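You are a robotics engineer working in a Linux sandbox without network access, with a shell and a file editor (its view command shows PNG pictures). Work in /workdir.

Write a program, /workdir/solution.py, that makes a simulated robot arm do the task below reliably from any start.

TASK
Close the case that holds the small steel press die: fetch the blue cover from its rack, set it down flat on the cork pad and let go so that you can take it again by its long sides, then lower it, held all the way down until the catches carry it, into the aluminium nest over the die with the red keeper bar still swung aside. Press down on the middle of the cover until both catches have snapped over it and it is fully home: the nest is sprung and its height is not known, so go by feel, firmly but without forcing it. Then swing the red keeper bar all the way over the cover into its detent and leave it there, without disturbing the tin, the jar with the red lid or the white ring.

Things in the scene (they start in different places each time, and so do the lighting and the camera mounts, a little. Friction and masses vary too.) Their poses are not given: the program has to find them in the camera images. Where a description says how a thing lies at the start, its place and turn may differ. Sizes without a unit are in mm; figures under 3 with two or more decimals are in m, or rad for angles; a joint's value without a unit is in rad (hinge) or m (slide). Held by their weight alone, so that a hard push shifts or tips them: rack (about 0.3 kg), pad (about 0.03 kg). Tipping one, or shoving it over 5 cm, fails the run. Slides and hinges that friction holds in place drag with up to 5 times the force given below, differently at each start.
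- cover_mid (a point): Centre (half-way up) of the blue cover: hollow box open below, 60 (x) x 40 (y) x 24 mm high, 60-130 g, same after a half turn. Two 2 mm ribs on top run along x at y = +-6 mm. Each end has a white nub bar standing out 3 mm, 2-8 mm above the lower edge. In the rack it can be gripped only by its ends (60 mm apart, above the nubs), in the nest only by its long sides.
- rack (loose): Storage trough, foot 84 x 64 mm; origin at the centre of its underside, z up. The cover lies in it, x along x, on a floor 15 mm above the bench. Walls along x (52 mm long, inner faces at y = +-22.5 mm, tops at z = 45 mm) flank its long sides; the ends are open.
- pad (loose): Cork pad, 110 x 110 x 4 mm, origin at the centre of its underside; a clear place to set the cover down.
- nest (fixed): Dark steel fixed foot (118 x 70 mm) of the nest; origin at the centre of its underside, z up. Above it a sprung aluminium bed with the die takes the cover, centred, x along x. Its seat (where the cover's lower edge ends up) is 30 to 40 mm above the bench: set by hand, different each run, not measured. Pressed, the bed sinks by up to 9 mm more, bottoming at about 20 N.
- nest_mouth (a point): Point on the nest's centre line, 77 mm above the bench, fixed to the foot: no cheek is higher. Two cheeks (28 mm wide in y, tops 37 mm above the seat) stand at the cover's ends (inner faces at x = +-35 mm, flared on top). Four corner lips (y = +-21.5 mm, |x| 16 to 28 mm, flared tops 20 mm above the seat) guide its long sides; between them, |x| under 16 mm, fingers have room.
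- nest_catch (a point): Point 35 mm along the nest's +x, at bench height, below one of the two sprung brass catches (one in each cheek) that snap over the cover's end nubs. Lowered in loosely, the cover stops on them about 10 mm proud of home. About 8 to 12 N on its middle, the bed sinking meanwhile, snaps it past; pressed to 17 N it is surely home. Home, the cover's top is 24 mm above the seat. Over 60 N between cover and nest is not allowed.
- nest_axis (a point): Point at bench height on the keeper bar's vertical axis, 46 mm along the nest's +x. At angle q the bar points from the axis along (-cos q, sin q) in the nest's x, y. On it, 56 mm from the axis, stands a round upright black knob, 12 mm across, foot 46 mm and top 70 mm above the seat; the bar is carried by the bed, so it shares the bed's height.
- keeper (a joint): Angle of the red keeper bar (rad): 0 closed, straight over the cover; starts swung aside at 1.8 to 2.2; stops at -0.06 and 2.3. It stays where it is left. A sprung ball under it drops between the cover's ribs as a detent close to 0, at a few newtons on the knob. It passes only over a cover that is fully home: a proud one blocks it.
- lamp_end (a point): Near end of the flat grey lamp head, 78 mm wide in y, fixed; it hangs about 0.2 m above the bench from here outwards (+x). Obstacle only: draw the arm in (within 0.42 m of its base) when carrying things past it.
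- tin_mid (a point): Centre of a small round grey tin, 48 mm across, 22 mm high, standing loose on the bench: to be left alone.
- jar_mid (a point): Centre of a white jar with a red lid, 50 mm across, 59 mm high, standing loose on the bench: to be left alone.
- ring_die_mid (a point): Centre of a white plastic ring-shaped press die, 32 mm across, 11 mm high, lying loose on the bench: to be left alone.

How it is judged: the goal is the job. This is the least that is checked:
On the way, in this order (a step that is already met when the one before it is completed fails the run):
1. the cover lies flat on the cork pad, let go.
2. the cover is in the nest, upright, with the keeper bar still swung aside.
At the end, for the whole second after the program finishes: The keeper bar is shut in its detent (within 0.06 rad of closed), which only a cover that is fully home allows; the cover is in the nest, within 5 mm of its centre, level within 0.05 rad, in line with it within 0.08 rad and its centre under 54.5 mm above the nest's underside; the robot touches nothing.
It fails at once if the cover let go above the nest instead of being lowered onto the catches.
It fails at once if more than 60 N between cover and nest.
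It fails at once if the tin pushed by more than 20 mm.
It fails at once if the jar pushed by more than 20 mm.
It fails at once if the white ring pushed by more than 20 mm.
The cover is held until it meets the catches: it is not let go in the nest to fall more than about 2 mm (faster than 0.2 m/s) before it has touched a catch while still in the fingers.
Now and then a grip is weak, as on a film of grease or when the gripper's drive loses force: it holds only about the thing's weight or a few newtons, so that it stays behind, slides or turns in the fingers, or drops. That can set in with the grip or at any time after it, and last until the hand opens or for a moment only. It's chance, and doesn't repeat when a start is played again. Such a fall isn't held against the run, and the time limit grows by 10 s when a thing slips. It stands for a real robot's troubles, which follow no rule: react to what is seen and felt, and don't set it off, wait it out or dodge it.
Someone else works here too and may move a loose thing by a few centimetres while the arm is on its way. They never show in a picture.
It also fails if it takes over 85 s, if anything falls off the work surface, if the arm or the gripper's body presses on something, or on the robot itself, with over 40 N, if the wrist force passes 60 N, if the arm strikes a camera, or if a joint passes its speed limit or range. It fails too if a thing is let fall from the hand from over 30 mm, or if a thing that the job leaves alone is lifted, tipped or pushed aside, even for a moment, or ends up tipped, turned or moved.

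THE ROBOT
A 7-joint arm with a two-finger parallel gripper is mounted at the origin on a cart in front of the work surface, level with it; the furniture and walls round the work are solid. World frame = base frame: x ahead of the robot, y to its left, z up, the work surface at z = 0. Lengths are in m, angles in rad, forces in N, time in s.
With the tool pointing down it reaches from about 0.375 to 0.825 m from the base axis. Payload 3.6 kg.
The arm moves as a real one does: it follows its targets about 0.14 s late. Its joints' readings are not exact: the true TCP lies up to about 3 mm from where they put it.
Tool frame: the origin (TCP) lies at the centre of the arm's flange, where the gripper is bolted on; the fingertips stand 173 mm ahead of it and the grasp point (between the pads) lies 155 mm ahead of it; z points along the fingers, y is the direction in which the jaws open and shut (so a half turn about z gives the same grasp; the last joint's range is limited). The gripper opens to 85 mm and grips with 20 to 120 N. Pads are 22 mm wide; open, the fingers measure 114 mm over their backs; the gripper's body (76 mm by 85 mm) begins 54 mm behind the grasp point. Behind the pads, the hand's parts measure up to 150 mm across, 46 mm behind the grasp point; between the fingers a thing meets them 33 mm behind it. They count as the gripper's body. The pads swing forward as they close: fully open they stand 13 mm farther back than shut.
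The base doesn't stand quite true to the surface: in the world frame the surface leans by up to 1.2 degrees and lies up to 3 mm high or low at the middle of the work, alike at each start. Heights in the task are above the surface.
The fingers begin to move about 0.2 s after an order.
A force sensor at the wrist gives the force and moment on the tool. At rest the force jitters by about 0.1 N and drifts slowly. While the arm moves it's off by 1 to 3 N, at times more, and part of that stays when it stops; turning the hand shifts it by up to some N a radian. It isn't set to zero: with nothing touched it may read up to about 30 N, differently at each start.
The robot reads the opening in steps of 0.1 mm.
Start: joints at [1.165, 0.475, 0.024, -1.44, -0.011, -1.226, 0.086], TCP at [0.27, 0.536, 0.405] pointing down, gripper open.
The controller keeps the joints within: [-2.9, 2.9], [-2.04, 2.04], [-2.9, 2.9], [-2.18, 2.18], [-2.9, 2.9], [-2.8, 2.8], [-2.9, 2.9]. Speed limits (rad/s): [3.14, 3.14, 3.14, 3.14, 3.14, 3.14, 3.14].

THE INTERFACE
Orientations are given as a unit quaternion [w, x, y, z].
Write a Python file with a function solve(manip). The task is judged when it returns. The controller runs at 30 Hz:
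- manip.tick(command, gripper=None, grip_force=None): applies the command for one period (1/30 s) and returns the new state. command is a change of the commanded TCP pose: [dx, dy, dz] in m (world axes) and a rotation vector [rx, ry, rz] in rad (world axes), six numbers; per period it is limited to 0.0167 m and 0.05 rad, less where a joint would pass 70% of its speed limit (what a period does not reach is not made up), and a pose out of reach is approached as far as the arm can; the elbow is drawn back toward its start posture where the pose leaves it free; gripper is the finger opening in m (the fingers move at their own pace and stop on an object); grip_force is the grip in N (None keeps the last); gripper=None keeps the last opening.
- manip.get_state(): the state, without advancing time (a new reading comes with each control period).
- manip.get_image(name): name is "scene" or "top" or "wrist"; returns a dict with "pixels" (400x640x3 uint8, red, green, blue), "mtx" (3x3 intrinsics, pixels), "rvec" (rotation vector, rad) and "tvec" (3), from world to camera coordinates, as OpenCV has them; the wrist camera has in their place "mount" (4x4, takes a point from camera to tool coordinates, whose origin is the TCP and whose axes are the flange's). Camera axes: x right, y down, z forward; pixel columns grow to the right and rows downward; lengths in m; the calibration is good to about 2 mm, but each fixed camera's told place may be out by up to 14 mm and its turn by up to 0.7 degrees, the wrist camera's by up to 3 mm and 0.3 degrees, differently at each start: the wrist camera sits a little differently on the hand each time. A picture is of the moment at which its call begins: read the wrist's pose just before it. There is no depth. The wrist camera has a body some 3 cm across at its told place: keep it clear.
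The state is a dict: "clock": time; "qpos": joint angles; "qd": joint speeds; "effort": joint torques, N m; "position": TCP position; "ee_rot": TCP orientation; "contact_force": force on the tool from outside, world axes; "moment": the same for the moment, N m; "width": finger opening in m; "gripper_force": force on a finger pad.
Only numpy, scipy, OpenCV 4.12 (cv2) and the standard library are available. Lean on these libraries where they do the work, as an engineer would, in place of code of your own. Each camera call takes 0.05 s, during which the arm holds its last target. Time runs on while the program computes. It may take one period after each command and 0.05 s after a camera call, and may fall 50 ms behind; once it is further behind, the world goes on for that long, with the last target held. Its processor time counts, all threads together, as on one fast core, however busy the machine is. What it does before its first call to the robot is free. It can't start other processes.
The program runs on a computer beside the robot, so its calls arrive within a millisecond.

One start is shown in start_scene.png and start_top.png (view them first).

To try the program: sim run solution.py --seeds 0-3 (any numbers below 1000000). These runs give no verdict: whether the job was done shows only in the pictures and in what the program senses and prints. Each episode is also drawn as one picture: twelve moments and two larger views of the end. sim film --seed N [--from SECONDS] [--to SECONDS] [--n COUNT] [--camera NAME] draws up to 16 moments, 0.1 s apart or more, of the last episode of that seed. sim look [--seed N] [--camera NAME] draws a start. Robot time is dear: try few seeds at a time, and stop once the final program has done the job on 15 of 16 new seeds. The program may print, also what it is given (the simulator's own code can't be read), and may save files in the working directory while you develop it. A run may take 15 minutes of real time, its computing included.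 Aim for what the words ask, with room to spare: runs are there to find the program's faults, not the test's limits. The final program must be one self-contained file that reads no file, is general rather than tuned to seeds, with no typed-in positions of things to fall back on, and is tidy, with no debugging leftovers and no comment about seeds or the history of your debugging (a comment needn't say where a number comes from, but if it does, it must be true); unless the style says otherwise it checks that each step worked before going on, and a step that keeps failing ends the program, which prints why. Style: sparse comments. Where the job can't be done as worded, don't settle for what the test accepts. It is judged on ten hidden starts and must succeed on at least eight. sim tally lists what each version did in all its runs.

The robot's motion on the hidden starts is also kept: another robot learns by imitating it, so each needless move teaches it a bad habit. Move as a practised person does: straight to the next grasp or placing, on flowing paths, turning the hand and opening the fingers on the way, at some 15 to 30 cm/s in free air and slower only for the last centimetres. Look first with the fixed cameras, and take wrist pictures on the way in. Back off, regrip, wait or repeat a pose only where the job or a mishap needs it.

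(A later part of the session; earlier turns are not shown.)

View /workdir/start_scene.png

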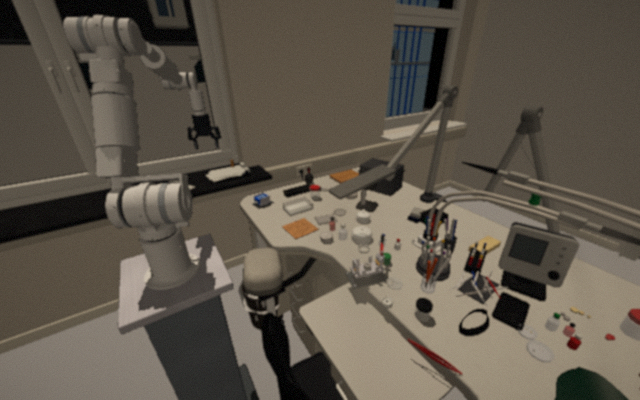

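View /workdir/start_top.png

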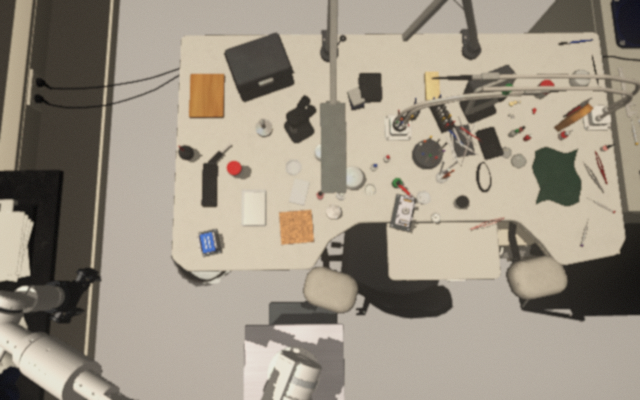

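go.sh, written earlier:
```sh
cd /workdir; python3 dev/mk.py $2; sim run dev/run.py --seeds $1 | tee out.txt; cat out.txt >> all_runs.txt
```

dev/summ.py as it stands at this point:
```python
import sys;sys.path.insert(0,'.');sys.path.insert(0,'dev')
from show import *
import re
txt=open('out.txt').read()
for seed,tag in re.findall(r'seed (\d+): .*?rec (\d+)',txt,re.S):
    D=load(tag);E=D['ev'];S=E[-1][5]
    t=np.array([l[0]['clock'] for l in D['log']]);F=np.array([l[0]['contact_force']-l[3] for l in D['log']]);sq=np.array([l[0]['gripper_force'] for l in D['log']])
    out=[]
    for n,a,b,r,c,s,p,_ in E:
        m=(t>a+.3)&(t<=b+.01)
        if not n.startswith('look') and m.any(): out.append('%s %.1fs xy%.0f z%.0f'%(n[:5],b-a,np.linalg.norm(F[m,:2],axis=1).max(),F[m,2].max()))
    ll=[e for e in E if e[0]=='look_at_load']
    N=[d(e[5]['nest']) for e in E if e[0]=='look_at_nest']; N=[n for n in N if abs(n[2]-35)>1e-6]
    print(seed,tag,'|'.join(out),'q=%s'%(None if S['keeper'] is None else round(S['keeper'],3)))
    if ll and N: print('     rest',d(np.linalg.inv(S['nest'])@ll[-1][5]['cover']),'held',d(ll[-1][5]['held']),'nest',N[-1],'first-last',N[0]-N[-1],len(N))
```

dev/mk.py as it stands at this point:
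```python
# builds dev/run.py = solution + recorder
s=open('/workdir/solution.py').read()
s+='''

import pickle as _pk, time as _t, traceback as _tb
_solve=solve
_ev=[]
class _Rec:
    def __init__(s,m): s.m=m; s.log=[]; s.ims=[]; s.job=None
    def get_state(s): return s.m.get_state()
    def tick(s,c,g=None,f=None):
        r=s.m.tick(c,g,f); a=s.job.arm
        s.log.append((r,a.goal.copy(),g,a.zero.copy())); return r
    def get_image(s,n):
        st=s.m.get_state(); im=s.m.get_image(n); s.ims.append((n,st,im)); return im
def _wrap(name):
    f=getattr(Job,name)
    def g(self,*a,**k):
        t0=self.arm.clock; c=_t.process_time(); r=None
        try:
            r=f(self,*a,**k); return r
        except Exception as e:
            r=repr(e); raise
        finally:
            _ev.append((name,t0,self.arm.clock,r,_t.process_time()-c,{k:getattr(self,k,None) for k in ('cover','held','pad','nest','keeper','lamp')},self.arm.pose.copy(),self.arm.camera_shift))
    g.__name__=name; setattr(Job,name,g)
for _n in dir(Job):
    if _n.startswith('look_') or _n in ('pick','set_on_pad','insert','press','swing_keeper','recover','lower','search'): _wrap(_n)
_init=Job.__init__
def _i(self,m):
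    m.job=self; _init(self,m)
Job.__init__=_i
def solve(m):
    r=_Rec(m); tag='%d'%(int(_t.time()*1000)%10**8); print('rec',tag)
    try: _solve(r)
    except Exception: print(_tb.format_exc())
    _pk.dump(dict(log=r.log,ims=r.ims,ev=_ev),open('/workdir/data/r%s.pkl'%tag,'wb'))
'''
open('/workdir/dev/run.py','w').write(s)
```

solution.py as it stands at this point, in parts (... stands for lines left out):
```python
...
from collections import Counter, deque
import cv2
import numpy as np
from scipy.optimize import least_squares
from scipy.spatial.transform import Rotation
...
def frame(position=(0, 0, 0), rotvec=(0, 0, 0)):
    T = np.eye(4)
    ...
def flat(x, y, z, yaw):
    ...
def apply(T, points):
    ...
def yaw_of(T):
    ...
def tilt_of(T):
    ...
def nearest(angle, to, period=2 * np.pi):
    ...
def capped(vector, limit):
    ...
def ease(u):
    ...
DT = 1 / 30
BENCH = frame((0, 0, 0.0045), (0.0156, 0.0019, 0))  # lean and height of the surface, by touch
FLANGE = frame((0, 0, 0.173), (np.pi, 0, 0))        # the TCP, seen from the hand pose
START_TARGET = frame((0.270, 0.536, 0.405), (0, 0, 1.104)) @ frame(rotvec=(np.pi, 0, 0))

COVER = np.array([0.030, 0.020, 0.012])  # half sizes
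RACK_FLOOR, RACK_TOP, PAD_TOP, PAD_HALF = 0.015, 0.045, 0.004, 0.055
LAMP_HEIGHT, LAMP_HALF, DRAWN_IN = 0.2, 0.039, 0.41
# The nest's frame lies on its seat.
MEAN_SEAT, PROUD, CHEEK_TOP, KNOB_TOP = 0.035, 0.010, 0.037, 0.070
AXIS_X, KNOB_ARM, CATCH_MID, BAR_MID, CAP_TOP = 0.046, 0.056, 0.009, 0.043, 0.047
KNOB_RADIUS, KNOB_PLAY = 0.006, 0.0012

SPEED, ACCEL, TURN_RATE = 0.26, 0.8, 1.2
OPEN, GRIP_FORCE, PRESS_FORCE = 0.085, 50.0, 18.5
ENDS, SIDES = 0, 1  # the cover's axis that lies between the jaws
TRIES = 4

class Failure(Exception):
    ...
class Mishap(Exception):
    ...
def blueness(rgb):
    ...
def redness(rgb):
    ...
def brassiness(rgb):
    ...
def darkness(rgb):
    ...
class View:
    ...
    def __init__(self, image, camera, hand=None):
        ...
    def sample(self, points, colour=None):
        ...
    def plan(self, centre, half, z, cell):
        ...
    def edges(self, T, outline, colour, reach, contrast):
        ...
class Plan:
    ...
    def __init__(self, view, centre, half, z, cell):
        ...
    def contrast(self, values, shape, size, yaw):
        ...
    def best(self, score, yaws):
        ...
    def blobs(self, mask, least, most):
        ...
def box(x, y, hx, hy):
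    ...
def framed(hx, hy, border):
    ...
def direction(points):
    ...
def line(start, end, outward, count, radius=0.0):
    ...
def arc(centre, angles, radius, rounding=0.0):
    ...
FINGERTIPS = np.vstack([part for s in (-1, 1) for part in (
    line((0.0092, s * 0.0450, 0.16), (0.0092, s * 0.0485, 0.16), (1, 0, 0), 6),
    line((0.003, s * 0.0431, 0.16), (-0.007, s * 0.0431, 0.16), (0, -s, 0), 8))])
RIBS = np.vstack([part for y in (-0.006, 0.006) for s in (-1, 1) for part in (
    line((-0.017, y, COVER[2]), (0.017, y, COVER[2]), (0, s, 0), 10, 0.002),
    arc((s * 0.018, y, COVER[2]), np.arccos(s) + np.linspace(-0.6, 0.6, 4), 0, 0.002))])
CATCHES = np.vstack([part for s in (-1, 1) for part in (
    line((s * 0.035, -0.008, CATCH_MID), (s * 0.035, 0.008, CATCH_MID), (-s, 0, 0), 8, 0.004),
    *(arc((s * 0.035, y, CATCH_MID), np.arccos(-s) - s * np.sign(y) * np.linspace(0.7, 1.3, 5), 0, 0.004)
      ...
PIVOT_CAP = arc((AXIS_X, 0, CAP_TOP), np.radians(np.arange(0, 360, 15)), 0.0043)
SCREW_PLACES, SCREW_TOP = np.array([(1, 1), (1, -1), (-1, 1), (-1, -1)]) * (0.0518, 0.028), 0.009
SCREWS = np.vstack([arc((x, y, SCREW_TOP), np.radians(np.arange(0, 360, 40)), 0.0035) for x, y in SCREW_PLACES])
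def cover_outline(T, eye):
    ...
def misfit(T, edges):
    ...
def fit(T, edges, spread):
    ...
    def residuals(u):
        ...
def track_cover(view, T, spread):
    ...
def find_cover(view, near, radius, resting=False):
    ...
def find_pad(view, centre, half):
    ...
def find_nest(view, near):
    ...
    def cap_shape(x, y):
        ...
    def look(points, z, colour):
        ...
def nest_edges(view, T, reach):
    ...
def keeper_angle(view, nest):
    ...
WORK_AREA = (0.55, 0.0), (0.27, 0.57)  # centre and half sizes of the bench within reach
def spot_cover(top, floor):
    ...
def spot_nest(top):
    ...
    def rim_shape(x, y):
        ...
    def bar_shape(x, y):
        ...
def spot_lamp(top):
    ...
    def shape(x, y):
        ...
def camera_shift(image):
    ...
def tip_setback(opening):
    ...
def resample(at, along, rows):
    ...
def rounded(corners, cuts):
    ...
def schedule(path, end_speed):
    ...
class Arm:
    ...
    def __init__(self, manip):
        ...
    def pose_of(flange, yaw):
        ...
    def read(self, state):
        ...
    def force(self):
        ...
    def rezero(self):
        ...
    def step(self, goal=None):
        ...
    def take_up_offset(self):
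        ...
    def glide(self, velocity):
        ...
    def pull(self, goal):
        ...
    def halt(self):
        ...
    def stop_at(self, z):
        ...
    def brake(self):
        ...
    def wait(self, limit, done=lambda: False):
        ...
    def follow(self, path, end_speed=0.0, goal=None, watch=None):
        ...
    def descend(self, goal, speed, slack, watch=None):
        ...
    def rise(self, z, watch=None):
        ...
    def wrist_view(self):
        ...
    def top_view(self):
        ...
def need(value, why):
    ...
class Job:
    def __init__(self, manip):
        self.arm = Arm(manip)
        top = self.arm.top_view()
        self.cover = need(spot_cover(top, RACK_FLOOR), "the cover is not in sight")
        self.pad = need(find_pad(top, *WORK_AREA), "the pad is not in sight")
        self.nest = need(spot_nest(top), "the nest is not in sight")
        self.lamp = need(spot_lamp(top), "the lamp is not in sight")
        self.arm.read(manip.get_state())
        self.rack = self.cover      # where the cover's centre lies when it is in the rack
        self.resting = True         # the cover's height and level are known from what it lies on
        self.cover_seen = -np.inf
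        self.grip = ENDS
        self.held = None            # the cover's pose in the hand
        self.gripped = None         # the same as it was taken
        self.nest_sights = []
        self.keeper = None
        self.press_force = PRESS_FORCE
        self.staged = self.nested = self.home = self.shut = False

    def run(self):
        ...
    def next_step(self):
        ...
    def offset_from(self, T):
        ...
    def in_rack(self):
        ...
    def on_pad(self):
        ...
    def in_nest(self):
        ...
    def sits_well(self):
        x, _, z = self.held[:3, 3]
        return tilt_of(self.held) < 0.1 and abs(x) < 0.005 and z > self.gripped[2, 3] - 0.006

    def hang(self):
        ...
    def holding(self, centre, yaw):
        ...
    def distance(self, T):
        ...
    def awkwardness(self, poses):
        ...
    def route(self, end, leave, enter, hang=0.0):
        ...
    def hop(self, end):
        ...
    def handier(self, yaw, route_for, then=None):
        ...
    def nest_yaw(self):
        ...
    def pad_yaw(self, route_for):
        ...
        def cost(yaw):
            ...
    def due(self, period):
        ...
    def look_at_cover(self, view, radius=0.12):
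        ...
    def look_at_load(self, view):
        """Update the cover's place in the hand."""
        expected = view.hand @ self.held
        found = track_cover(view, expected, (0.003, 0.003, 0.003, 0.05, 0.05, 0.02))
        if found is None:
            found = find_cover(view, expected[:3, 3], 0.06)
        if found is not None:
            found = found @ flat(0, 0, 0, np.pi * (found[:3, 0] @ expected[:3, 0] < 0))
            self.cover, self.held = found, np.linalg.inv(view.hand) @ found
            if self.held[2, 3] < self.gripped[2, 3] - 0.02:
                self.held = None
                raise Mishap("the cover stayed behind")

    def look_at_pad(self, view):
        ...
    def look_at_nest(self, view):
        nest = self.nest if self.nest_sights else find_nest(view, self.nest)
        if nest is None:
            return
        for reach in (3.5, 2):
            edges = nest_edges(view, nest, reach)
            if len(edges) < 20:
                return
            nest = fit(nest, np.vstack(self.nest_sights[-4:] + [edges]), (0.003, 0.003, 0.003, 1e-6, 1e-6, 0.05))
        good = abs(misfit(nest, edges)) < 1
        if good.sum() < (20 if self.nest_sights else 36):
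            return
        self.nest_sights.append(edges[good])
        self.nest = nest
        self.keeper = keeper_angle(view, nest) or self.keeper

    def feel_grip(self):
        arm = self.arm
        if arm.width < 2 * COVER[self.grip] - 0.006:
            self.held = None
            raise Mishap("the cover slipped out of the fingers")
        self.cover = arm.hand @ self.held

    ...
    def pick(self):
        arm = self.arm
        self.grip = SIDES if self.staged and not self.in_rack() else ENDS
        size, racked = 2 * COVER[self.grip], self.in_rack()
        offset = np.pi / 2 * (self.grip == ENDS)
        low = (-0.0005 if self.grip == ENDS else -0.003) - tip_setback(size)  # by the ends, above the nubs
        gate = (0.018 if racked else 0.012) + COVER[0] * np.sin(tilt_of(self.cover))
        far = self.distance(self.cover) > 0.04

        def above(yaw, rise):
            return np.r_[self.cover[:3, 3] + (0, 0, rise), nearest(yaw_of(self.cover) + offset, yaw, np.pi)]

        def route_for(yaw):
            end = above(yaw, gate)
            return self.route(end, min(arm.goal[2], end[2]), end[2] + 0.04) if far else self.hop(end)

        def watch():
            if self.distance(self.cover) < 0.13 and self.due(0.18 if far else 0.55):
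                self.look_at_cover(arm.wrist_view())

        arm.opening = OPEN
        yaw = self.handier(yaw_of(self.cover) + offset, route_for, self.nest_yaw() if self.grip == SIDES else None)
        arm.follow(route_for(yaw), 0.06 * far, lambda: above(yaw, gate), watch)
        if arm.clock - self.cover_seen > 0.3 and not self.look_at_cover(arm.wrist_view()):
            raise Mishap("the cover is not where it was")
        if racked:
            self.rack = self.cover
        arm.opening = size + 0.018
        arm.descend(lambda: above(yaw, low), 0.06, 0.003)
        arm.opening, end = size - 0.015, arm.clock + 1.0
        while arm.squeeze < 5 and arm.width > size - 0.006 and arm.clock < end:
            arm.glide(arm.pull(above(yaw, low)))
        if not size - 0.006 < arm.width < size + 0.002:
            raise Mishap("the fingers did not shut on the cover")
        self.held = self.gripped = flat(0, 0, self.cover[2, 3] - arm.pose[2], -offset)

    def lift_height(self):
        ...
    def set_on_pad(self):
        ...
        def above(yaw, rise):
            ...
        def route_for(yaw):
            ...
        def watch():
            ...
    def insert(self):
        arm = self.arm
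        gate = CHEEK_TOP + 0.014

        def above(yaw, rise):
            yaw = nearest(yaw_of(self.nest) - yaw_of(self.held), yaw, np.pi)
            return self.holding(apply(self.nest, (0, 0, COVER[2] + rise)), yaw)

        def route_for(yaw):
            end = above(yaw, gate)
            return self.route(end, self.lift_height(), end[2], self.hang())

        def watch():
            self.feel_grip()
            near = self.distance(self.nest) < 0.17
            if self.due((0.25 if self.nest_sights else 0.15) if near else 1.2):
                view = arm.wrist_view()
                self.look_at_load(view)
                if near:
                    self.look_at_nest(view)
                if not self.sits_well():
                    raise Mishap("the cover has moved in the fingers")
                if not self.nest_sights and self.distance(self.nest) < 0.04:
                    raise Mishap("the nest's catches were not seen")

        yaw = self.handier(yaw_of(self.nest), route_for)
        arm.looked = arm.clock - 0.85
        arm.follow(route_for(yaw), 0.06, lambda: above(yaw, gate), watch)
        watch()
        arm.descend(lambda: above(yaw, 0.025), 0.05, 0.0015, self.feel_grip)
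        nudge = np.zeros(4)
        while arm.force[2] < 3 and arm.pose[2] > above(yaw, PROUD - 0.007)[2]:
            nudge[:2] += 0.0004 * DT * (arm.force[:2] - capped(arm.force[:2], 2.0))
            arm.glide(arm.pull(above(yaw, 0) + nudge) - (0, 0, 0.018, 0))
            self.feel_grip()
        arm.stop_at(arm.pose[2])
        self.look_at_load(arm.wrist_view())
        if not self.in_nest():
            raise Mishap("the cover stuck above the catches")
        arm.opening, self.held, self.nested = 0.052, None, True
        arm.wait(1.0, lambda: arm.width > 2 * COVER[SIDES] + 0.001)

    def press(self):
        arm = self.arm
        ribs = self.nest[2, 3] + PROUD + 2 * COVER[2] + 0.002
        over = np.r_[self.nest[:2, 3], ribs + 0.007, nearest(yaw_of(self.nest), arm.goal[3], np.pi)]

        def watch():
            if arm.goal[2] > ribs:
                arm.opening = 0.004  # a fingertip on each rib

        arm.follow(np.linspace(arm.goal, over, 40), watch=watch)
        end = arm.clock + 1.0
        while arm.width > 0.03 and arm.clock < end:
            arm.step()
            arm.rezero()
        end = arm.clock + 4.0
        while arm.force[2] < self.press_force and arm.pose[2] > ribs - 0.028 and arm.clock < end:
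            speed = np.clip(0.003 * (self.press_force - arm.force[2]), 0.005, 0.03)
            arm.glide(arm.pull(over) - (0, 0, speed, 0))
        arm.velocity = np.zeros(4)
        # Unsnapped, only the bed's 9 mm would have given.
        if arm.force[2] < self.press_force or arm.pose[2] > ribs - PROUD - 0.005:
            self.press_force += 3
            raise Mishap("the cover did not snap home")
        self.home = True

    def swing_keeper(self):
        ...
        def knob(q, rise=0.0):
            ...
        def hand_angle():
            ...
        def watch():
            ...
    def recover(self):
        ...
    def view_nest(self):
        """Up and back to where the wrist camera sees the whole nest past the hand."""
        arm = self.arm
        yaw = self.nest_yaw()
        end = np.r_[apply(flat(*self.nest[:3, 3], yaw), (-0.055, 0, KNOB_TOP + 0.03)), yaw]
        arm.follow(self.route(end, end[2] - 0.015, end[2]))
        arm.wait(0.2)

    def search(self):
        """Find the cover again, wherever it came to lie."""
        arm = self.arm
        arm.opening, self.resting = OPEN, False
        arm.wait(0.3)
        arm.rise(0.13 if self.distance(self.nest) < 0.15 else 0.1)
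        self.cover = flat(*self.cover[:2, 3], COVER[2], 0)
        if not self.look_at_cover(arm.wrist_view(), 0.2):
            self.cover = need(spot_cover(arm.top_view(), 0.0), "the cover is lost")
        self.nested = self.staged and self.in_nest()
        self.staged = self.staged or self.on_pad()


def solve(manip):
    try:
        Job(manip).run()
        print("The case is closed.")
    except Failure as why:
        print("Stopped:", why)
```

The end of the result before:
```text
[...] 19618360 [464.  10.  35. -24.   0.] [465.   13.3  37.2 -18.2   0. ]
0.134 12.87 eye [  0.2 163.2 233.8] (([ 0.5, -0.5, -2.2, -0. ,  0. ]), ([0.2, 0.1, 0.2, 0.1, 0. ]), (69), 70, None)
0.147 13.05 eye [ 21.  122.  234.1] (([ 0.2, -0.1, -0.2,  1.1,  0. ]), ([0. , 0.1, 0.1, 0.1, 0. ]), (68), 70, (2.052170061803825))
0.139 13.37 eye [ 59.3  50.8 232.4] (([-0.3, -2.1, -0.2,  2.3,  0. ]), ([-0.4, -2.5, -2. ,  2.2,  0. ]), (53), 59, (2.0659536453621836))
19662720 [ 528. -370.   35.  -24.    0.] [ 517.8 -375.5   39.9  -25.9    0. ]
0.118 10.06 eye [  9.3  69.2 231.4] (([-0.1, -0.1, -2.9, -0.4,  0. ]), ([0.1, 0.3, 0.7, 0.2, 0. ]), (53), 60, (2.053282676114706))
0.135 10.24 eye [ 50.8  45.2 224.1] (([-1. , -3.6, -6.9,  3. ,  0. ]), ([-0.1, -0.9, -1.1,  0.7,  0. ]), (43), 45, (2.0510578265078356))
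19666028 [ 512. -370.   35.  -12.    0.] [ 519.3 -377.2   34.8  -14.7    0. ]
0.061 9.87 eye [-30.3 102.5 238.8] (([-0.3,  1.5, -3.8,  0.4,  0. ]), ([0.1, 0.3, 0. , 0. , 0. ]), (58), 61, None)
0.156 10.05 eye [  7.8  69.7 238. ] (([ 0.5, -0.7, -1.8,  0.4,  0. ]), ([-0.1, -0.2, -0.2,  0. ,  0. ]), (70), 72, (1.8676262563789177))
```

```bash
cd /workdir; python3 - <<'E'
s=open('solution.py').read()
def rep(a,b,n=1):
    global s
    assert s.count(a)>=1,a
    s=s.replace(a,b)
rep("(20 if self.nest_sights else 36)","(20 if self.nest_sights else 44)")
rep('''        self.nest_sights.append(edges[good])
''','''        edges[:, 7] *= 1 + (self.distance(nest) / 0.12) ** 2  # slanting views count for less later on
        self.nest_sights.append(edges[good])
''')
open('solution.py','w').write(s)
E
bash dev/go.sh 2,6,8,11-15 | grep -v drawn; python3 dev/summ.py
```

```text
seed 2: ran (28.42 s, 0.15 s of it while the program computed)
  peaks (forces smoothed over 0.04 s; joint_speed as a share of its limit): {'wrist_N': 19.54, 'joint_speed': 0.35}; upsets: ['pad was moved 19 mm at 2.2 s']
  printed:
    rec 19839199
    set_on_pad: the cover slipped out of the fingers
    insert: the cover stayed behind
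    The case is closed.
seed 6: ran (23.99 s, 0.11 s of it while the program computed)
  peaks (forces smoothed over 0.04 s; joint_speed as a share of its limit): {'wrist_N': 19.3, 'joint_speed': 0.41}
  printed:
    rec 19839444
    The case is closed.
seed 8: ran (23.93 s, 0.13 s of it while the program computed)
  peaks (forces smoothed over 0.04 s; joint_speed as a share of its limit): {'wrist_N': 27.01, 'joint_speed': 0.45}; upsets: ['pad was moved 16 mm at 7.8 s']
  printed:
    rec 19838892
    The case is closed.
seed 11: ran (20.93 s, 0.18 s of it while the program computed)
  peaks (forces smoothed over 0.04 s; joint_speed as a share of its limit): {'wrist_N': 19.26, 'joint_speed': 0.36}
  printed:
    rec 19839637
    The case is closed.
seed 12: ran (20.53 s, 0.12 s of it while the program computed)
  peaks (forces smoothed over 0.04 s; joint_speed as a share of its limit): {'wrist_N': 20.48, 'joint_speed': 0.37}
  printed:
    rec 19903241
    The case is closed.
seed 13: ran (20.62 s, 0.19 s of it while the program computed)
  peaks (forces smoothed over 0.04 s; joint_speed as a share of its limit): {'wrist_N': 20.49, 'joint_speed': 0.39}; upsets: ['pad was moved 32 mm at 3.7 s']
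  printed:
    rec 19910025
    The case is closed.
seed 14: ran (22.72 s, 0.14 s of it while the program computed)
  peaks (forces smoothed over 0.04 s; joint_speed as a share of its limit): {'wrist_N': 19.59, 'joint_speed': 0.38}
  printed:
    rec 19916302
    The case is closed.
seed 15: ran (23.21 s, 0.19 s of it while the program computed)
  peaks (forces smoothed over 0.04 s; joint_speed as a share of its limit): {'wrist_N': 19.47, 'joint_speed': 0.38}
  printed:
    rec 19945954
    The case is closed.
8 run
2 19839199 pick 5.2s xy4 z2|set_o 0.4s xy1 z1|searc 0.8s xy1 z0|recov 0.9s xy1 z0|pick 1.6s xy2 z1|set_o 3.4s xy5 z9|pick 2.3s xy4 z20|inser 0.4s xy1 z-1|searc 0.7s xy1 z1|recov 0.9s xy1 z1|pick 1.5s xy3 z15|inser 3.9s xy3 z5|press 1.8s xy2 z19|swing 4.5s xy9 z4 q=-0.009
     rest [ 0.1 -0.3 20.1 -0.3  0.4] held [ 1.2 -0.   5.5  0.   0.4] nest [435.7 265.9  40.6 -22.4   0. ] first-last [-0.5 -0.9  0.7  0.2 -0. ] 3
6 19839444 pick 5.1s xy3 z2|set_o 4.5s xy7 z10|pick 2.3s xy4 z11|inser 3.9s xy4 z5|press 1.8s xy2 z19|swing 4.9s xy6 z2 q=-0.005
     rest [-0.8  0.1 19.8 -0.1  0.6] held [-0.1  0.2  6.3  0.1  0.7] nest [434.1 -27.2  39.5  11.9   0. ] first-last [ 1.4  0.9  0.7  0.3 -0. ] 3
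8 19838892 pick 5.1s xy4 z2|set_o 4.8s xy8 z29|pick 2.3s xy2 z3|inser 3.8s xy3 z6|press 1.8s xy2 z19|swing 4.6s xy5 z2 q=-0.011
     rest [-0.8 -0.3 19.   0.1  0.5] held [ 0.5 -0.   4.7  0.4  0.7] nest [464.8  13.6  37.7 -18.3   0. ] first-last [ 0.4 -0.2 -0.2  0.1 -0. ] 3
11 19839637 pick 2.9s xy5 z4|set_o 2.9s xy3 z10|pick 2.2s xy2 z3|inser 4.9s xy5 z7|press 2.0s xy4 z19|swing 4.5s xy7 z2 q=-0.005
     rest [-1.6 -0.1 15.8 -0.   0.6] held [0.2 0.1 5.5 0.9 0.8] nest [ 505.4 -328.    37.4  -19.5    0. ] first-last [ 0.4 -0.3  1.5 -0.3  0. ] 2
12 19903241 pick 2.8s xy2 z2|set_o 3.0s xy4 z13|pick 2.2s xy4 z16|inser 4.3s xy7 z7|press 1.8s xy5 z19|swing 4.9s xy4 z2 q=-0.006
     rest [-1.  -0.4 19.5 -0.   0.6] held [-0.7 -0.1  4.1  0.   0.7] nest [ 498.1 -345.1   39.3   -6.6    0. ] first-last [0.3 0.3 0.1 0.1 0. ] 2
13 19910025 pick 2.6s xy4 z9|set_o 3.3s xy3 z11|pick 2.3s xy4 z20|inser 4.3s xy7 z7|press 1.9s xy8 z19|swing 4.6s xy5 z3 q=-0.024
     rest [-1.   0.3 20.   0.   0.4] held [-0.   0.2  5.4  0.2  0.5] nest [ 516.5 -351.8   40.5    4.4    0. ] first-last [ 0.2  0.1 -0.1 -0.1 -0. ] 2
14 19916302 pick 3.8s xy5 z20|set_o 3.0s xy3 z18|pick 2.2s xy1 z1|inser 5.4s xy8 z7|press 1.9s xy7 z19|swing 4.8s xy3 z1 q=0.013
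     rest [-0.7  0.2 19.9  0.1  0.6] held [0.3 0.2 7.2 0.2 0.7] nest [ 515.5 -371.5   32.6  -25.9    0. ] first-last [ 0.1  0.  -0.1  0.1 -0. ] 2
15 19945954 pick 4.8s xy3 z2|set_o 4.3s xy4 z11|pick 2.3s xy2 z7|inser 3.8s xy5 z6|press 1.8s xy2 z19|swing 4.6s xy6 z4 q=-0.013
     rest [-0.3 -0.3 18.9  0.1  0.9] held [0.5 0.3 7.1 0.7 1. ] nest [448.1  -1.4  35.3   5.4   0. ] first-last [ 0.8 -0.2 -0.3  0.1 -0. ] 3
```

```bash
cd /workdir; python3 dev/show.py 19839637 9 17; cp pics/p.png pics/p8.png; cp pics/w.png pics/w6.png;python3 dev/show.py 19839199 4 18
```

View /workdir/pics/p8.png

View /workdir/pics/w6.png

View /workdir/pics/p.png

```text
shift [ 2.6 -1.9 -1.3] lamp [ 528. -132.]
 9.80  9.80 look_at_load   None 6ms held [0.5 0.1 5.9 1.  1. ] hand [ 387.8 -195.3  128.3  -24.9] 
 9.80  9.80 look_at_nest   None 3ms nest [ 480. -322.   35.  -24.    0.] hand [ 387.8 -195.3  128.3  -24.9] None
10.02 10.02 look_at_load   None 10ms held [0.6 0.2 6.  0.9 0.8] hand [ 413.1 -239.1  128.5  -24.9] 
10.02 10.02 look_at_nest   None 4ms nest [ 480. -322.   35.  -24.    0.] hand [ 413.1 -239.1  128.5  -24.9] None
10.23 10.23 look_at_load   None 7ms held [0.6 0.2 5.9 1.  1. ] hand [ 441.2 -275.3  126.7  -24.8] 
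10.23 10.23 look_at_nest   None 15ms nest [ 480. -322.   35.  -24.    0.] hand [ 441.2 -275.3  126.7  -24.8] None
10.45 10.45 look_at_load   None 10ms held [0.3 0.1 5.6 0.9 0.6] hand [ 463.7 -304.4  118.6  -24.9] 
10.45 10.45 look_at_nest   None 27ms nest [ 505.8 -328.3   38.9  -19.8    0. ] hand [ 463.7 -304.4  118.6  -24.9] 1.8296094778488916
10.77 10.77 look_at_load   None 5ms held [0.2 0.1 5.4 0.9 0.7] hand [ 490.2 -325.6   99.6  -23. ] 
10.77 10.77 look_at_nest   None 19ms nest [ 505.4 -328.    37.4  -19.5    0. ] hand [ 490.2 -325.6   99.6  -23. ] 1.813312288697353
12.92 12.92 look_at_load   None 8ms held [0.2 0.1 5.5 0.9 0.8] hand [ 503.6 -327.6   47.2  -20.4] 
 8.27 13.15 insert         None 399ms cover [ 503.9 -327.6   53.2  -19.5    0.6] hand [ 504.2 -327.9   46.   -20.4] 
13.15 15.15 press          None 81ms cover [ 503.9 -327.6   53.2  -19.5    0.6] hand [ 505.7 -328.4   49.   -19.4] 
shift [ 2.2 -1.4 -0.7] lamp [ 560. -128.]
 4.07  4.07 look_at_cover  True 15ms cover [ 490.9 -378.2   27.   -26.1    0. ] hand [ 470.9 -328.7   97.4   65.9] 
 4.32  4.32 look_at_cover  True 10ms cover [ 490.3 -377.9   27.   -26.     0. ] hand [ 491.7 -366.6   91.2   65.3] 
 4.57  4.57 look_at_cover  True 17ms cover [ 490.  -377.4   27.   -26.4    0. ] hand [ 491.7 -380.9   61.6   64.1] 
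 0.20  5.40 pick           None 333ms cover [ 490.  -377.4   27.   -26.4    0. ] hand [ 490.2 -377.8   20.4   63.6] 
 5.82  5.82 look_at_load   None 14ms held [  0.1  -0.4 -12.  -89.8   1.7] hand [ 487.6 -376.3   46.9   63.6] 
 5.40  5.85 set_on_pad     Mishap('the cover slipped out of the fingers') 49ms cover [ 486.7 -375.5   27.2  -26.2    1.5] hand [ 488.5 -376.8   51.1   63.6] 
 6.73  6.73 look_at_cover  True 41ms cover [ 486.8 -375.4   26.8  -26.4    1.5] hand [ 481.6 -364.1   95.9   63.6] 
 5.98  6.73 search         None 77ms cover [ 486.8 -375.4   26.8  -26.4    1.5] hand [ 481.6 -364.1   95.9   63.6] 
 5.85  6.73 recover        None 83ms cover [ 486.8 -375.4   26.8  -26.4    1.5] hand [ 481.6 -364.1   95.9   63.6] 
 7.35  7.35 look_at_cover  True 19ms cover [ 486.6 -375.5   26.2  -26.5    0.8] hand [ 482.3 -366.6   48.8   63.6] 
 6.73  8.28 pick           None 109ms cover [ 486.6 -375.5   26.2  -26.5    0.8] hand [ 486.2 -375.6   20.4   63.5] 
 8.70  8.70 look_at_load   None 7ms held [  0.1   0.1   5.9 -89.8   1.3] hand [ 483.5 -373.8   45.9   63.5] 
 9.92  9.92 look_at_load   None 6ms held [  0.2   0.2   6.4 -90.1   1.1] hand [ 388.3 -128.    72.9   65.5] 
 9.92  9.92 look_at_pad    None 9ms pad [440. -22.   4.  50.   0.] hand [ 388.3 -128.    72.9   65.5] 
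10.23 10.23 look_at_load   None 7ms held [ -0.2   0.1   5.8 -89.9   0.6] hand [412.5 -68.   73.6  65.7] 
10.23 10.23 look_at_pad    None 7ms pad [444. -22.   4.  50.   0.] hand [412.5 -68.   73.6  65.7] 
10.55 10.55 look_at_load   None 7ms held [ -0.    0.1   6.  -90.    0.9] hand [438.5 -27.3  59.1  65.9] 
10.55 10.55 look_at_pad    None 11ms pad [444. -22.   4.  50.   0.] hand [438.5 -27.3  59.1  65.9] 
11.73 11.73 look_at_pad    None 8ms pad [444. -22.   4.  50.   0.] hand [443.  -21.9   9.6  66. ] 
11.73 11.73 look_at_cover  True 15ms cover [443.1 -21.7  16.  -24.2   0. ] hand [443.  -21.9   9.6  66. ] 
 8.28 11.73 set_on_pad     None 268ms cover [443.1 -21.7  16.  -24.2   0. ] hand [443.  -21.9   9.6  66. ] 
12.35 12.35 look_at_cover  True 17ms cover [443.5 -21.8  16.  -24.4   0. ] hand [441.6 -21.9  27.5  42.8] 
12.97 12.97 look_at_cover  True 19ms cover [443.8 -22.1  16.  -24.4   0. ] hand [441.7 -21.7  27.8   0.3] 
13.32 13.32 look_at_cover  True 10ms cover [443.8 -22.3  16.  -24.4   0. ] hand [441.7 -21.7  27.7 -21.2] 
11.73 14.02 pick           None 172ms cover [443.8 -22.3  16.  -24.4   0. ] hand [443.5 -22.4  10.5 -24.4] 
14.43 14.43 look_at_load   Mishap('the cover stayed behind') 18ms held None hand [439.5 -22.7  42.9 -24.8] 
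14.02 14.43 insert         Mishap('the cover stayed behind') 46ms cover [439.6 -22.9  16.6 -24.9   0.7] hand [439.5 -22.7  42.9 -24.8] 
15.32 15.32 look_at_cover  True 31ms cover [439.4 -22.9  15.6 -25.2   0.3] hand [442.1 -14.9  96.7 -24.4] 
14.67 15.32 search         None 59ms cover [439.4 -22.9  15.6 -25.2   0.3] hand [442.1 -14.9  96.7 -24.4] 
14.43 15.32 recover        None 69ms cover [439.4 -22.9  15.6 -25.2   0.3] hand [442.1 -14.9  96.7 -24.4] 
15.93 15.93 look_at_cover  True 20ms cover [439.5 -22.9  15.1 -25.    0.4] hand [443.8 -16.5  41.5 -24.4] 
15.32 16.83 pick           None 94ms cover [439.5 -22.9  15.1 -25.    0.4] hand [438.2 -22.8  10.1 -25.1] 
17.25 17.25 look_at_load   None 5ms held [ 1.1  0.   5.5 -0.1  0.4] hand [436.2 -23.5  41.4 -25.4]
```

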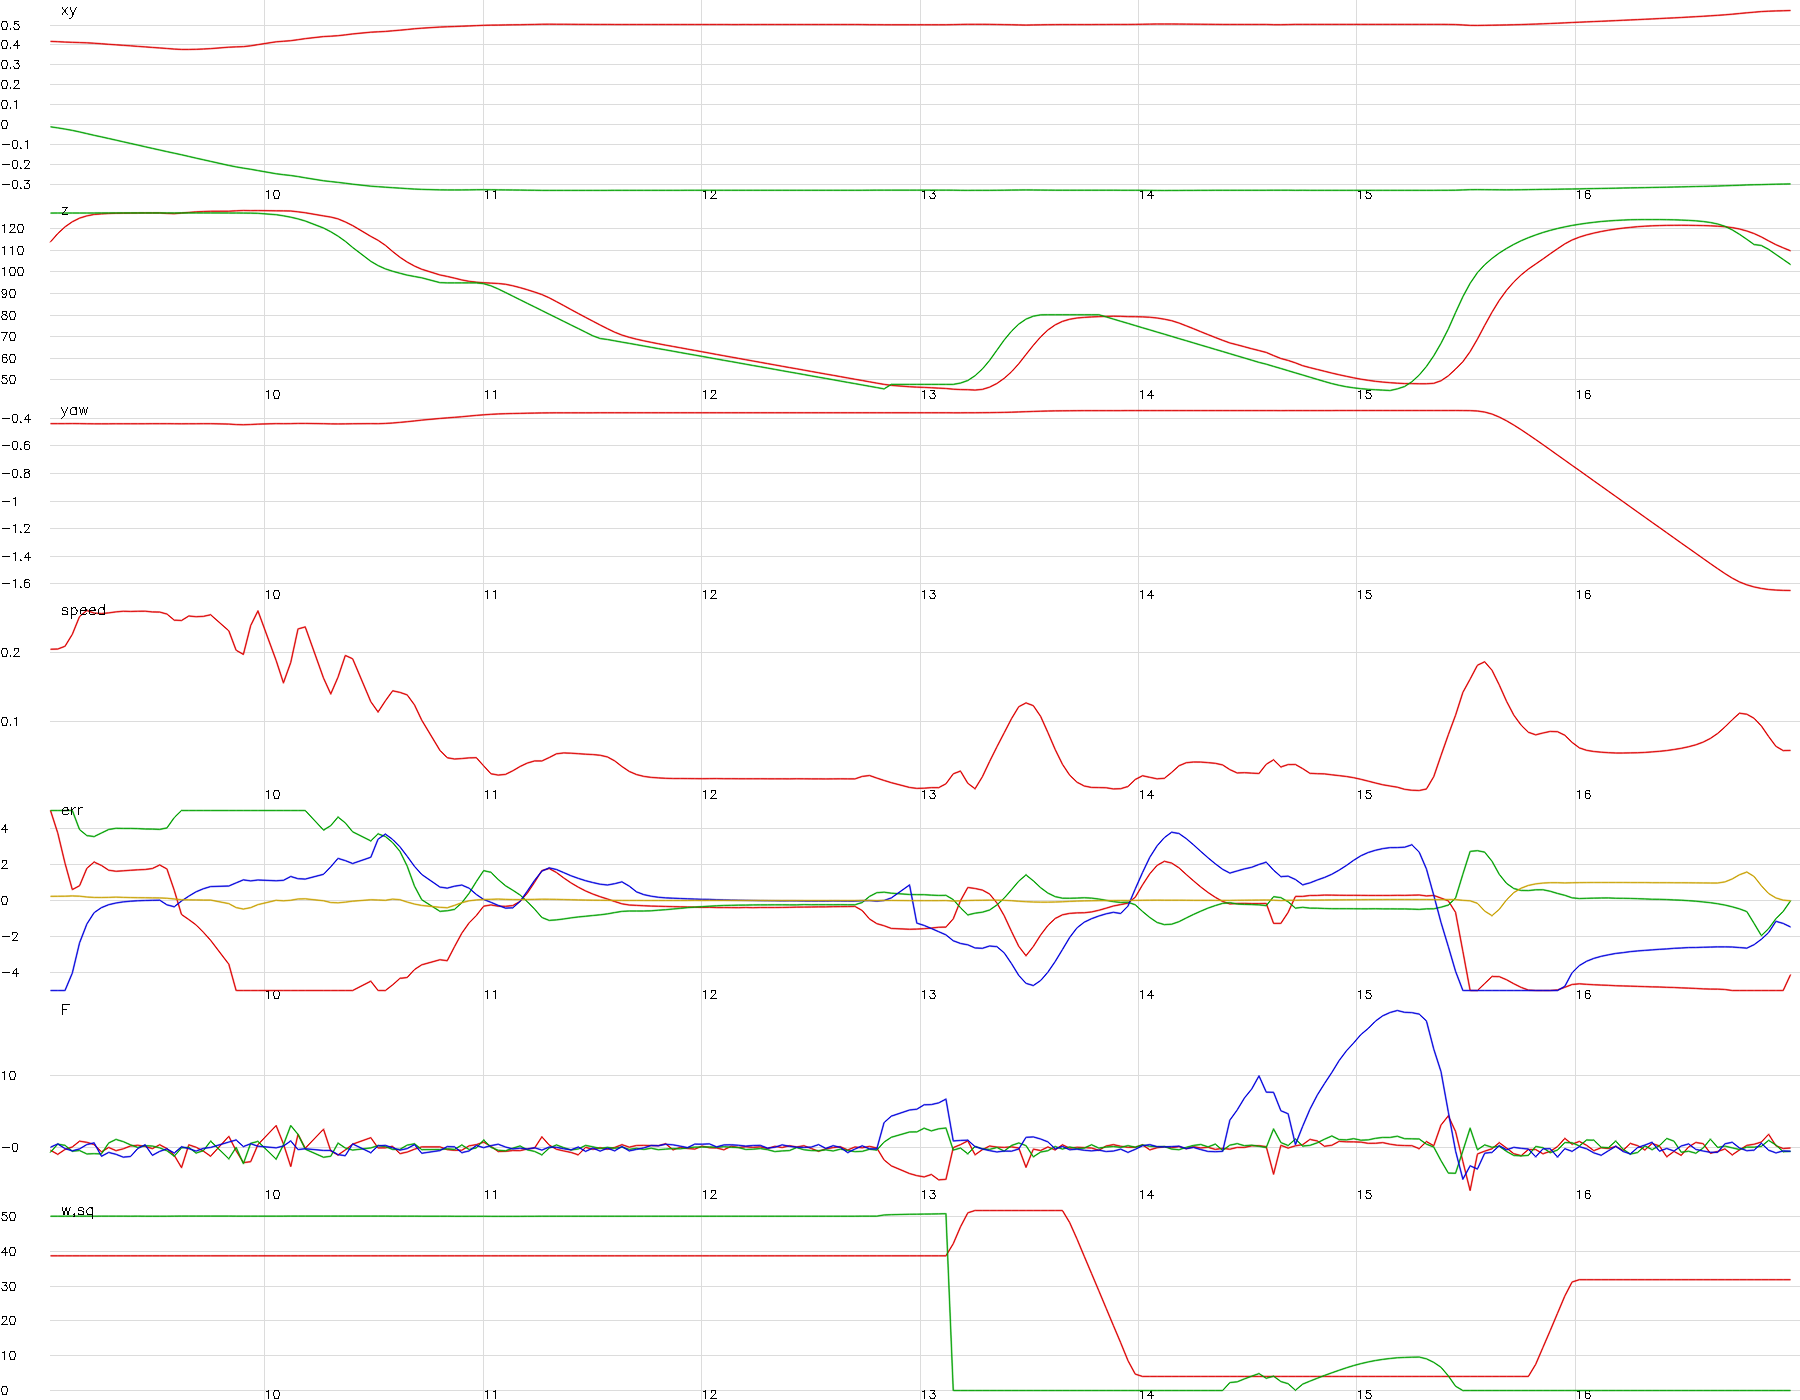

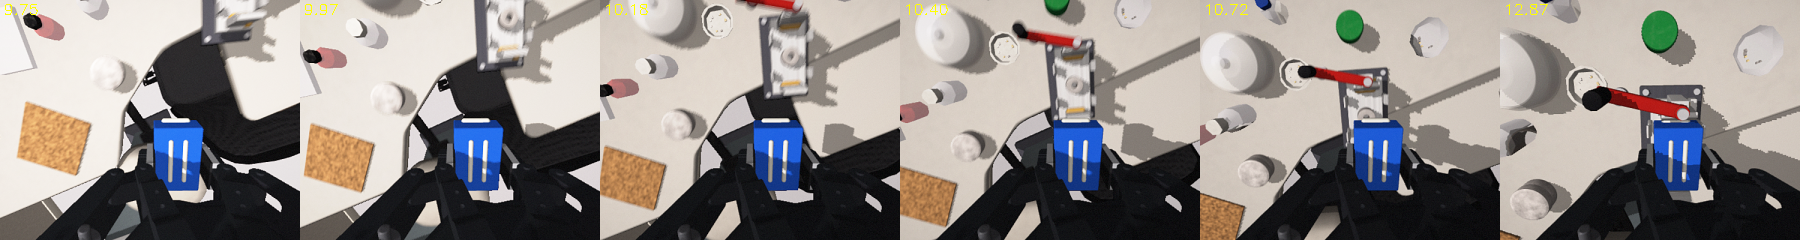

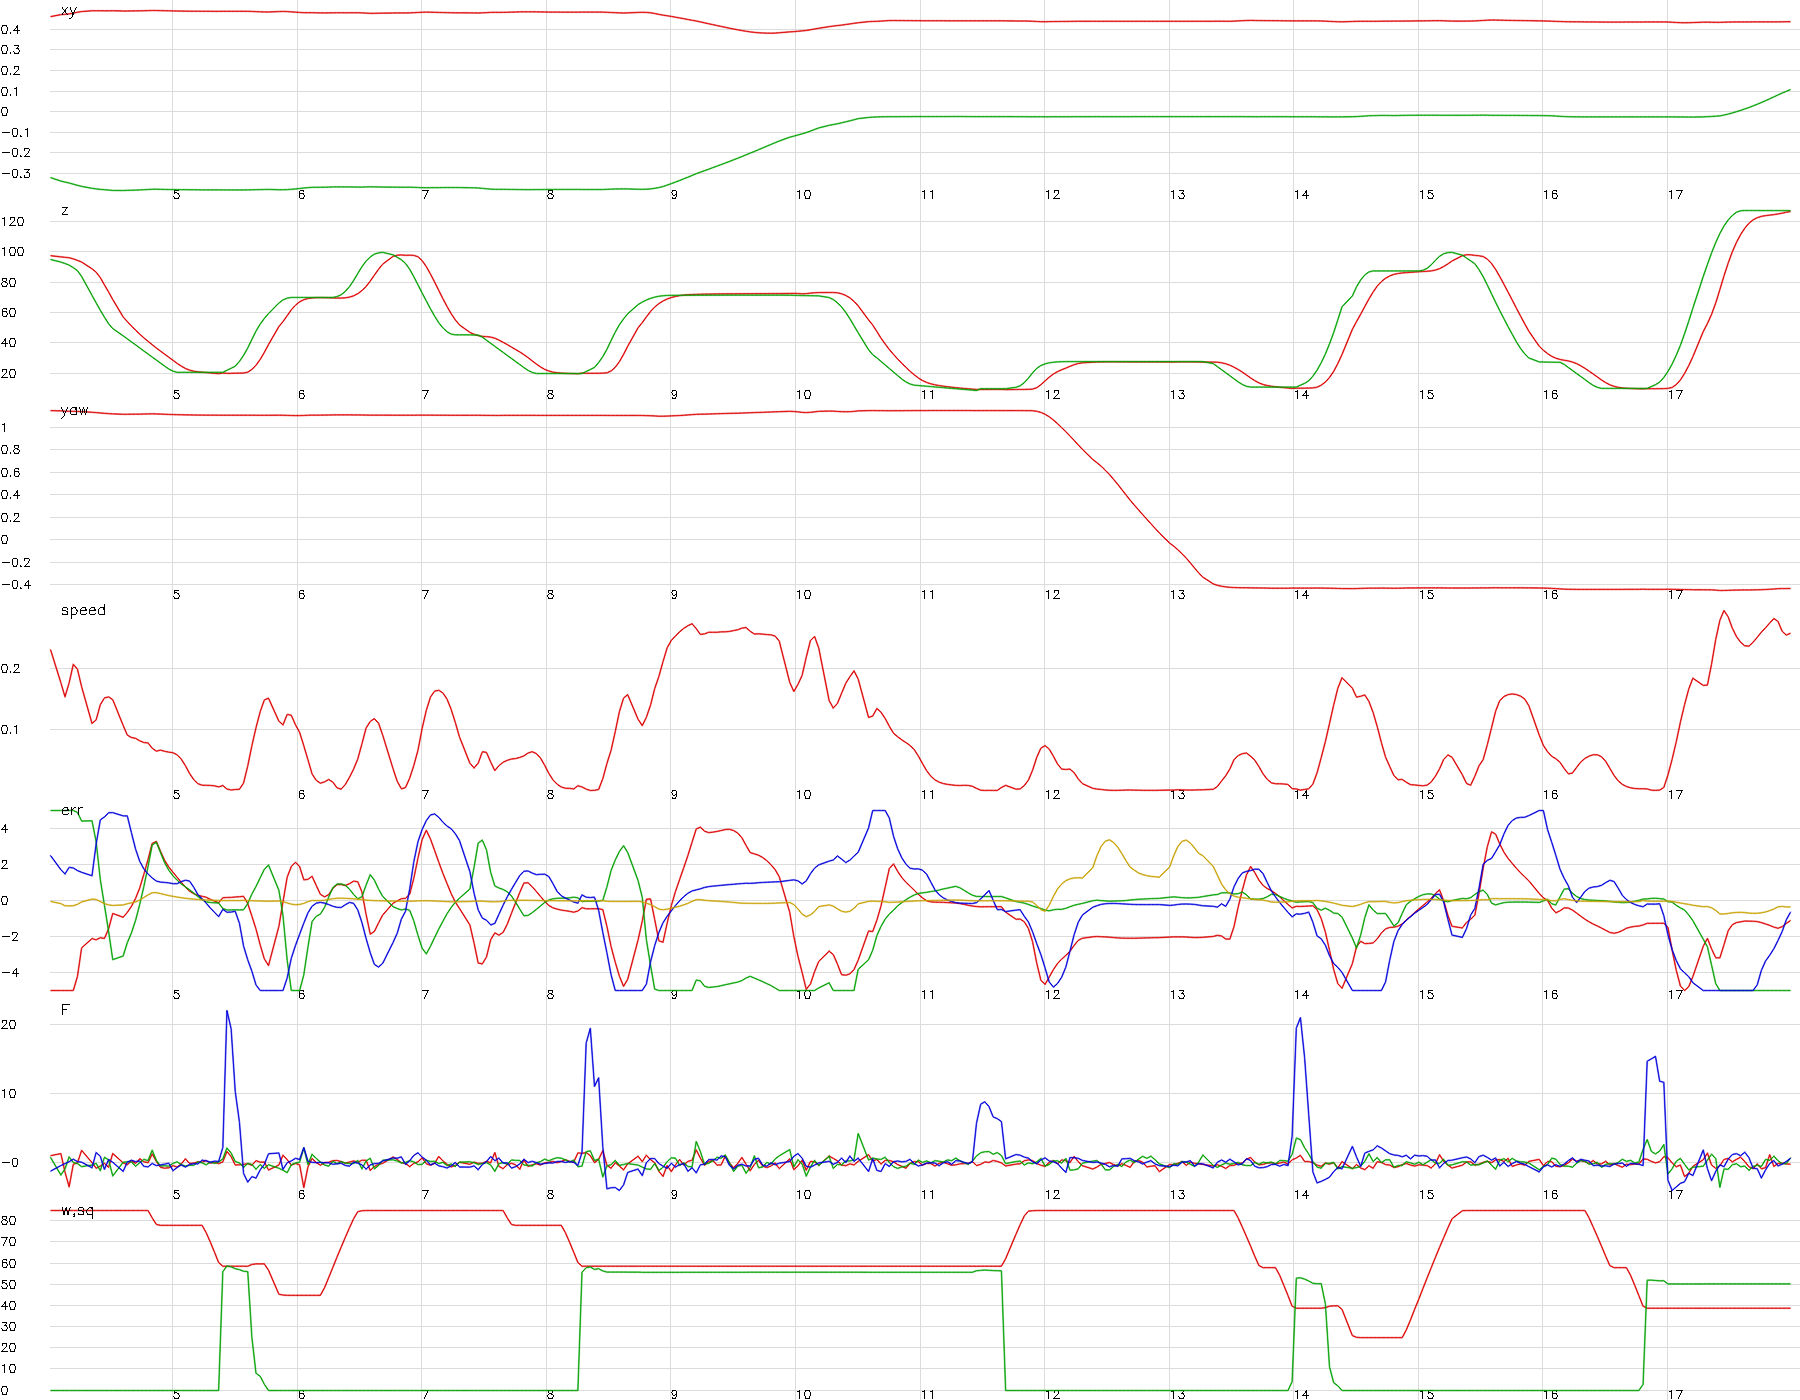

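```bash
cd /workdir; python3 - <<'E'
s=open('solution.py').read()
def rep(a,b,n=1):
    global s
    assert s.count(a)>=1,a
    s=s.replace(a,b)
a=s.index("        watch()\n        arm.descend(lambda: above(yaw, 0.025)");b=s.index("    def press(self)")
s=s[:a]+'''        if not self.nest_sights:
            raise Mishap("the nest was not recognised")
        arm.descend(lambda: above(yaw, 0.04), 0.06, 0.002, watch)
        arm.descend(lambda: above(yaw, 0.025), 0.05, 0.0015, self.feel_grip)
        self.lower(lambda: above(yaw, PROUD))
        arm.opening, self.held, self.nested = 0.052, None, True
        arm.wait(1.0, lambda: arm.width > 2 * COVER[SIDES] + 0.001)

    def lower(self, expected):
        """Down until the catches carry the cover: they push back, or push it up in a weak grip."""
        arm, nudge, level = self.arm, np.zeros(4), self.held[2, 3]
        while arm.force[2] < 3 and self.held[2, 3] < level + 0.003:
            if self.cover[2, 3] < MEAN_SEAT + COVER[2]:
                raise Mishap("the catches were not felt")
            nudge[:2] += 0.0004 * DT * (arm.force[:2] - capped(arm.force[:2], 2.0))
            arm.glide(arm.pull(expected() + nudge) - (0, 0, 0.018, 0))
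            self.feel_grip()
            if arm.pose[2] < expected()[2] - 0.004 and self.due(0.2):
                self.look_at_load(arm.wrist_view())
        arm.stop_at(arm.pose[2])
        self.look_at_load(arm.wrist_view())
        if not self.in_nest():
            raise Mishap("the cover stuck above the catches")
        self.nest = self.nest.copy()
        self.nest[2, 3] = self.cover[2, 3] - COVER[2] - PROUD + arm.force[2] / BED_STIFFNESS

'''+s[b:]
rep("KNOB_RADIUS, KNOB_PLAY = 0.006, 0.0012","KNOB_RADIUS, KNOB_PLAY, BED_STIFFNESS = 0.006, 0.0012, 2200.0")
rep("the nest's catches were not seen","the nest was not recognised")
rep('''        x, _, z = self.held[:3, 3]
        return tilt_of(self.held) < 0.1 and abs(x) < 0.005 and z > self.gripped[2, 3] - 0.006''','''        return tilt_of(self.held) < 0.1 and abs(self.held[0, 3]) < 0.005''')
rep("if self.held[2, 3] < self.gripped[2, 3] - 0.02:","if self.held[2, 3] < -COVER[2] - 0.002:")
rep("        self.gripped = None         # the same as it was taken\n","")
rep("self.held = self.gripped = flat","self.held = flat")
rep('''        self.cover = arm.hand @ self.held
''','''        if arm.squeeze < 0.3 * GRIP_FORCE:
            arm.grip_force = 2 * GRIP_FORCE
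        self.cover = arm.hand @ self.held
''')
rep("        arm.opening = OPEN\n        yaw = self.handier(yaw_of(self.cover)","        arm.opening, arm.grip_force = OPEN, GRIP_FORCE\n        yaw = self.handier(yaw_of(self.cover)")
rep("while arm.squeeze < 5 and","while arm.squeeze < 0.3 * GRIP_FORCE and")
a=s.index("    def search(self)");b=s.index("def solve")
s=s[:a]+'''    def search(self):
        """Find the cover again, wherever it came to lie."""
        arm = self.arm
        self.resting = False
        self.cover = flat(*self.cover[:2, 3], COVER[2], 0)
        arm.rise(0.13 if self.distance(self.nest) < 0.15 else 0.06)
        arm.wait(0.6, lambda: arm.width > 0.075)
        if not self.look_at_cover(arm.wrist_view(), 0.15):
            arm.rise(0.18)
            if not self.look_at_cover(arm.wrist_view(), 0.22):
                self.cover = need(spot_cover(arm.top_view(), 0.0), "the cover is lost")
        self.nested = self.staged and self.in_nest()
        self.staged = self.staged or self.on_pad()


'''+s[b:]
rep('''        arm = self.arm
        arm.brake()
        if self.nested:''','''        arm = self.arm
        if self.held is None and not self.nested:
            arm.opening = OPEN
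        arm.brake()
        if self.nested:''')
open('solution.py','w').write(s)
m=open('dev/mk.py').read()
m=m.replace("s+='''","import sys\ns+='\\n_FAULT=%s\\n'%(sys.argv[1] if len(sys.argv)>1 else 'None')\ns+='''")
m=m.replace("        r=s.m.tick(c,g,f); a=s.job.arm","""        j=s.job
        if _FAULT and j.held is not None and s.n<4 and j.grip==_FAULT[0]:
            s.t0=s.t0 or j.arm.clock
            if j.arm.clock>s.t0+_FAULT[1]: s.n+=1; g=2*COVER[j.grip]+.006
        r=s.m.tick(c,g,f); a=s.job.arm""").replace("s.job=None","s.job=None; s.n=0; s.t0=None")
open('dev/mk.py','w').write(m)
E
bash dev/go.sh 16-19 "(1,0.9)" ; python3 dev/summ.py
```

```text
seed 16: ran (16.97 s, 0.12 s of it while the program computed)
  peaks (forces smoothed over 0.04 s; joint_speed as a share of its limit): {'wrist_N': 11.04, 'joint_speed': 0.67}; upsets: ['pad was moved 20 mm at 3.8 s']
  printed:
    rec 20088522
    insert: the cover slipped out of the fingers
    pick: the cover is not where it was
    Stopped: the cover is lost
seed 17: ran (16.7 s, 0.23 s of it while the program computed)
  peaks (forces smoothed over 0.04 s; joint_speed as a share of its limit): {'wrist_N': 15.21, 'joint_speed': 0.37}
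  printed:
    rec 20087998
    insert: the cover slipped out of the fingers
    Stopped: the cover is lost
seed 18: ran (29.95 s, 0.13 s of it while the program computed)
  peaks (forces smoothed over 0.04 s; joint_speed as a share of its limit): {'wrist_N': 20.85, 'joint_speed': 0.37}; upsets: ['pad was moved 35 mm at 1.4 s']
  printed:
    rec 20088636
    set_on_pad: the cover slipped out of the fingers
    insert: the cover slipped out of the fingers
    The case is closed.
seed 19: ran (13.07 s, 0.1 s of it while the program computed)
  peaks (forces smoothed over 0.04 s; joint_speed as a share of its limit): {'wrist_N': 18.5, 'joint_speed': 0.38}
  printed:
    rec 20088495
    insert: the cover slipped out of the fingers
    Stopped: the cover is lost
seed 16 drawn, picture: /workdir/pics/film_32_16.png
seed 17 drawn, picture: /workdir/pics/film_32_17.png
seed 18 drawn, picture: /workdir/pics/film_32_18.png
seed 19 drawn, picture: /workdir/pics/film_32_19.png
4 run
16 20088522 pick 2.7s xy2 z2|set_o 3.6s xy3 z7|pick 2.3s xy2 z13|inser 1.3s xy1 z2|searc 1.0s xy2 z1|recov 1.2s xy2 z1|pick 2.8s xy4 z2|searc 1.5s xy3 z2|recov 1.5s xy3 z2 q=None
17 20087998 pick 5.2s xy5 z2|set_o 4.9s xy9 z9|pick 2.3s xy4 z11|inser 1.4s xy3 z2|searc 1.0s xy1 z1|recov 1.2s xy2 z1 q=1.915
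     rest [-9.8 98.  99.4  2.9  0.3] held [-0.2  0.   6.2  0.2  0.4] nest [432.1  28.7  33.2  -4.2   0. ] first-last [0.4 0.1 0.  0.  0. ] 2
18 20088636 pick 5.2s xy5 z2|set_o 0.4s xy3 z2|recov 0.5s xy1 z1|pick 1.7s xy2 z1|set_o 4.8s xy6 z7|pick 2.2s xy2 z14|inser 1.4s xy2 z2|searc 0.5s xy1 z0|recov 0.6s xy3 z1|pick 1.7s xy4 z25|lower 1.2s xy3 z5|inser 3.4s xy4 z5|press 1.8s xy4 z19|swing 4.6s xy8 z3 q=-0.003
     rest [-0.2 -0.4 20.1  0.   0.5] held [-0.5  0.1  5.7  0.1  0.6] nest [426.2   6.9  37.9   1.3   0. ] first-last [ 0.8 -1.  -1.6 -0.5 -0. ] 8
19 20088495 pick 3.6s xy4 z16|set_o 3.1s xy4 z7|pick 2.3s xy3 z2|inser 1.3s xy2 z2|searc 1.0s xy1 z1|recov 1.2s xy1 z1 q=None
```

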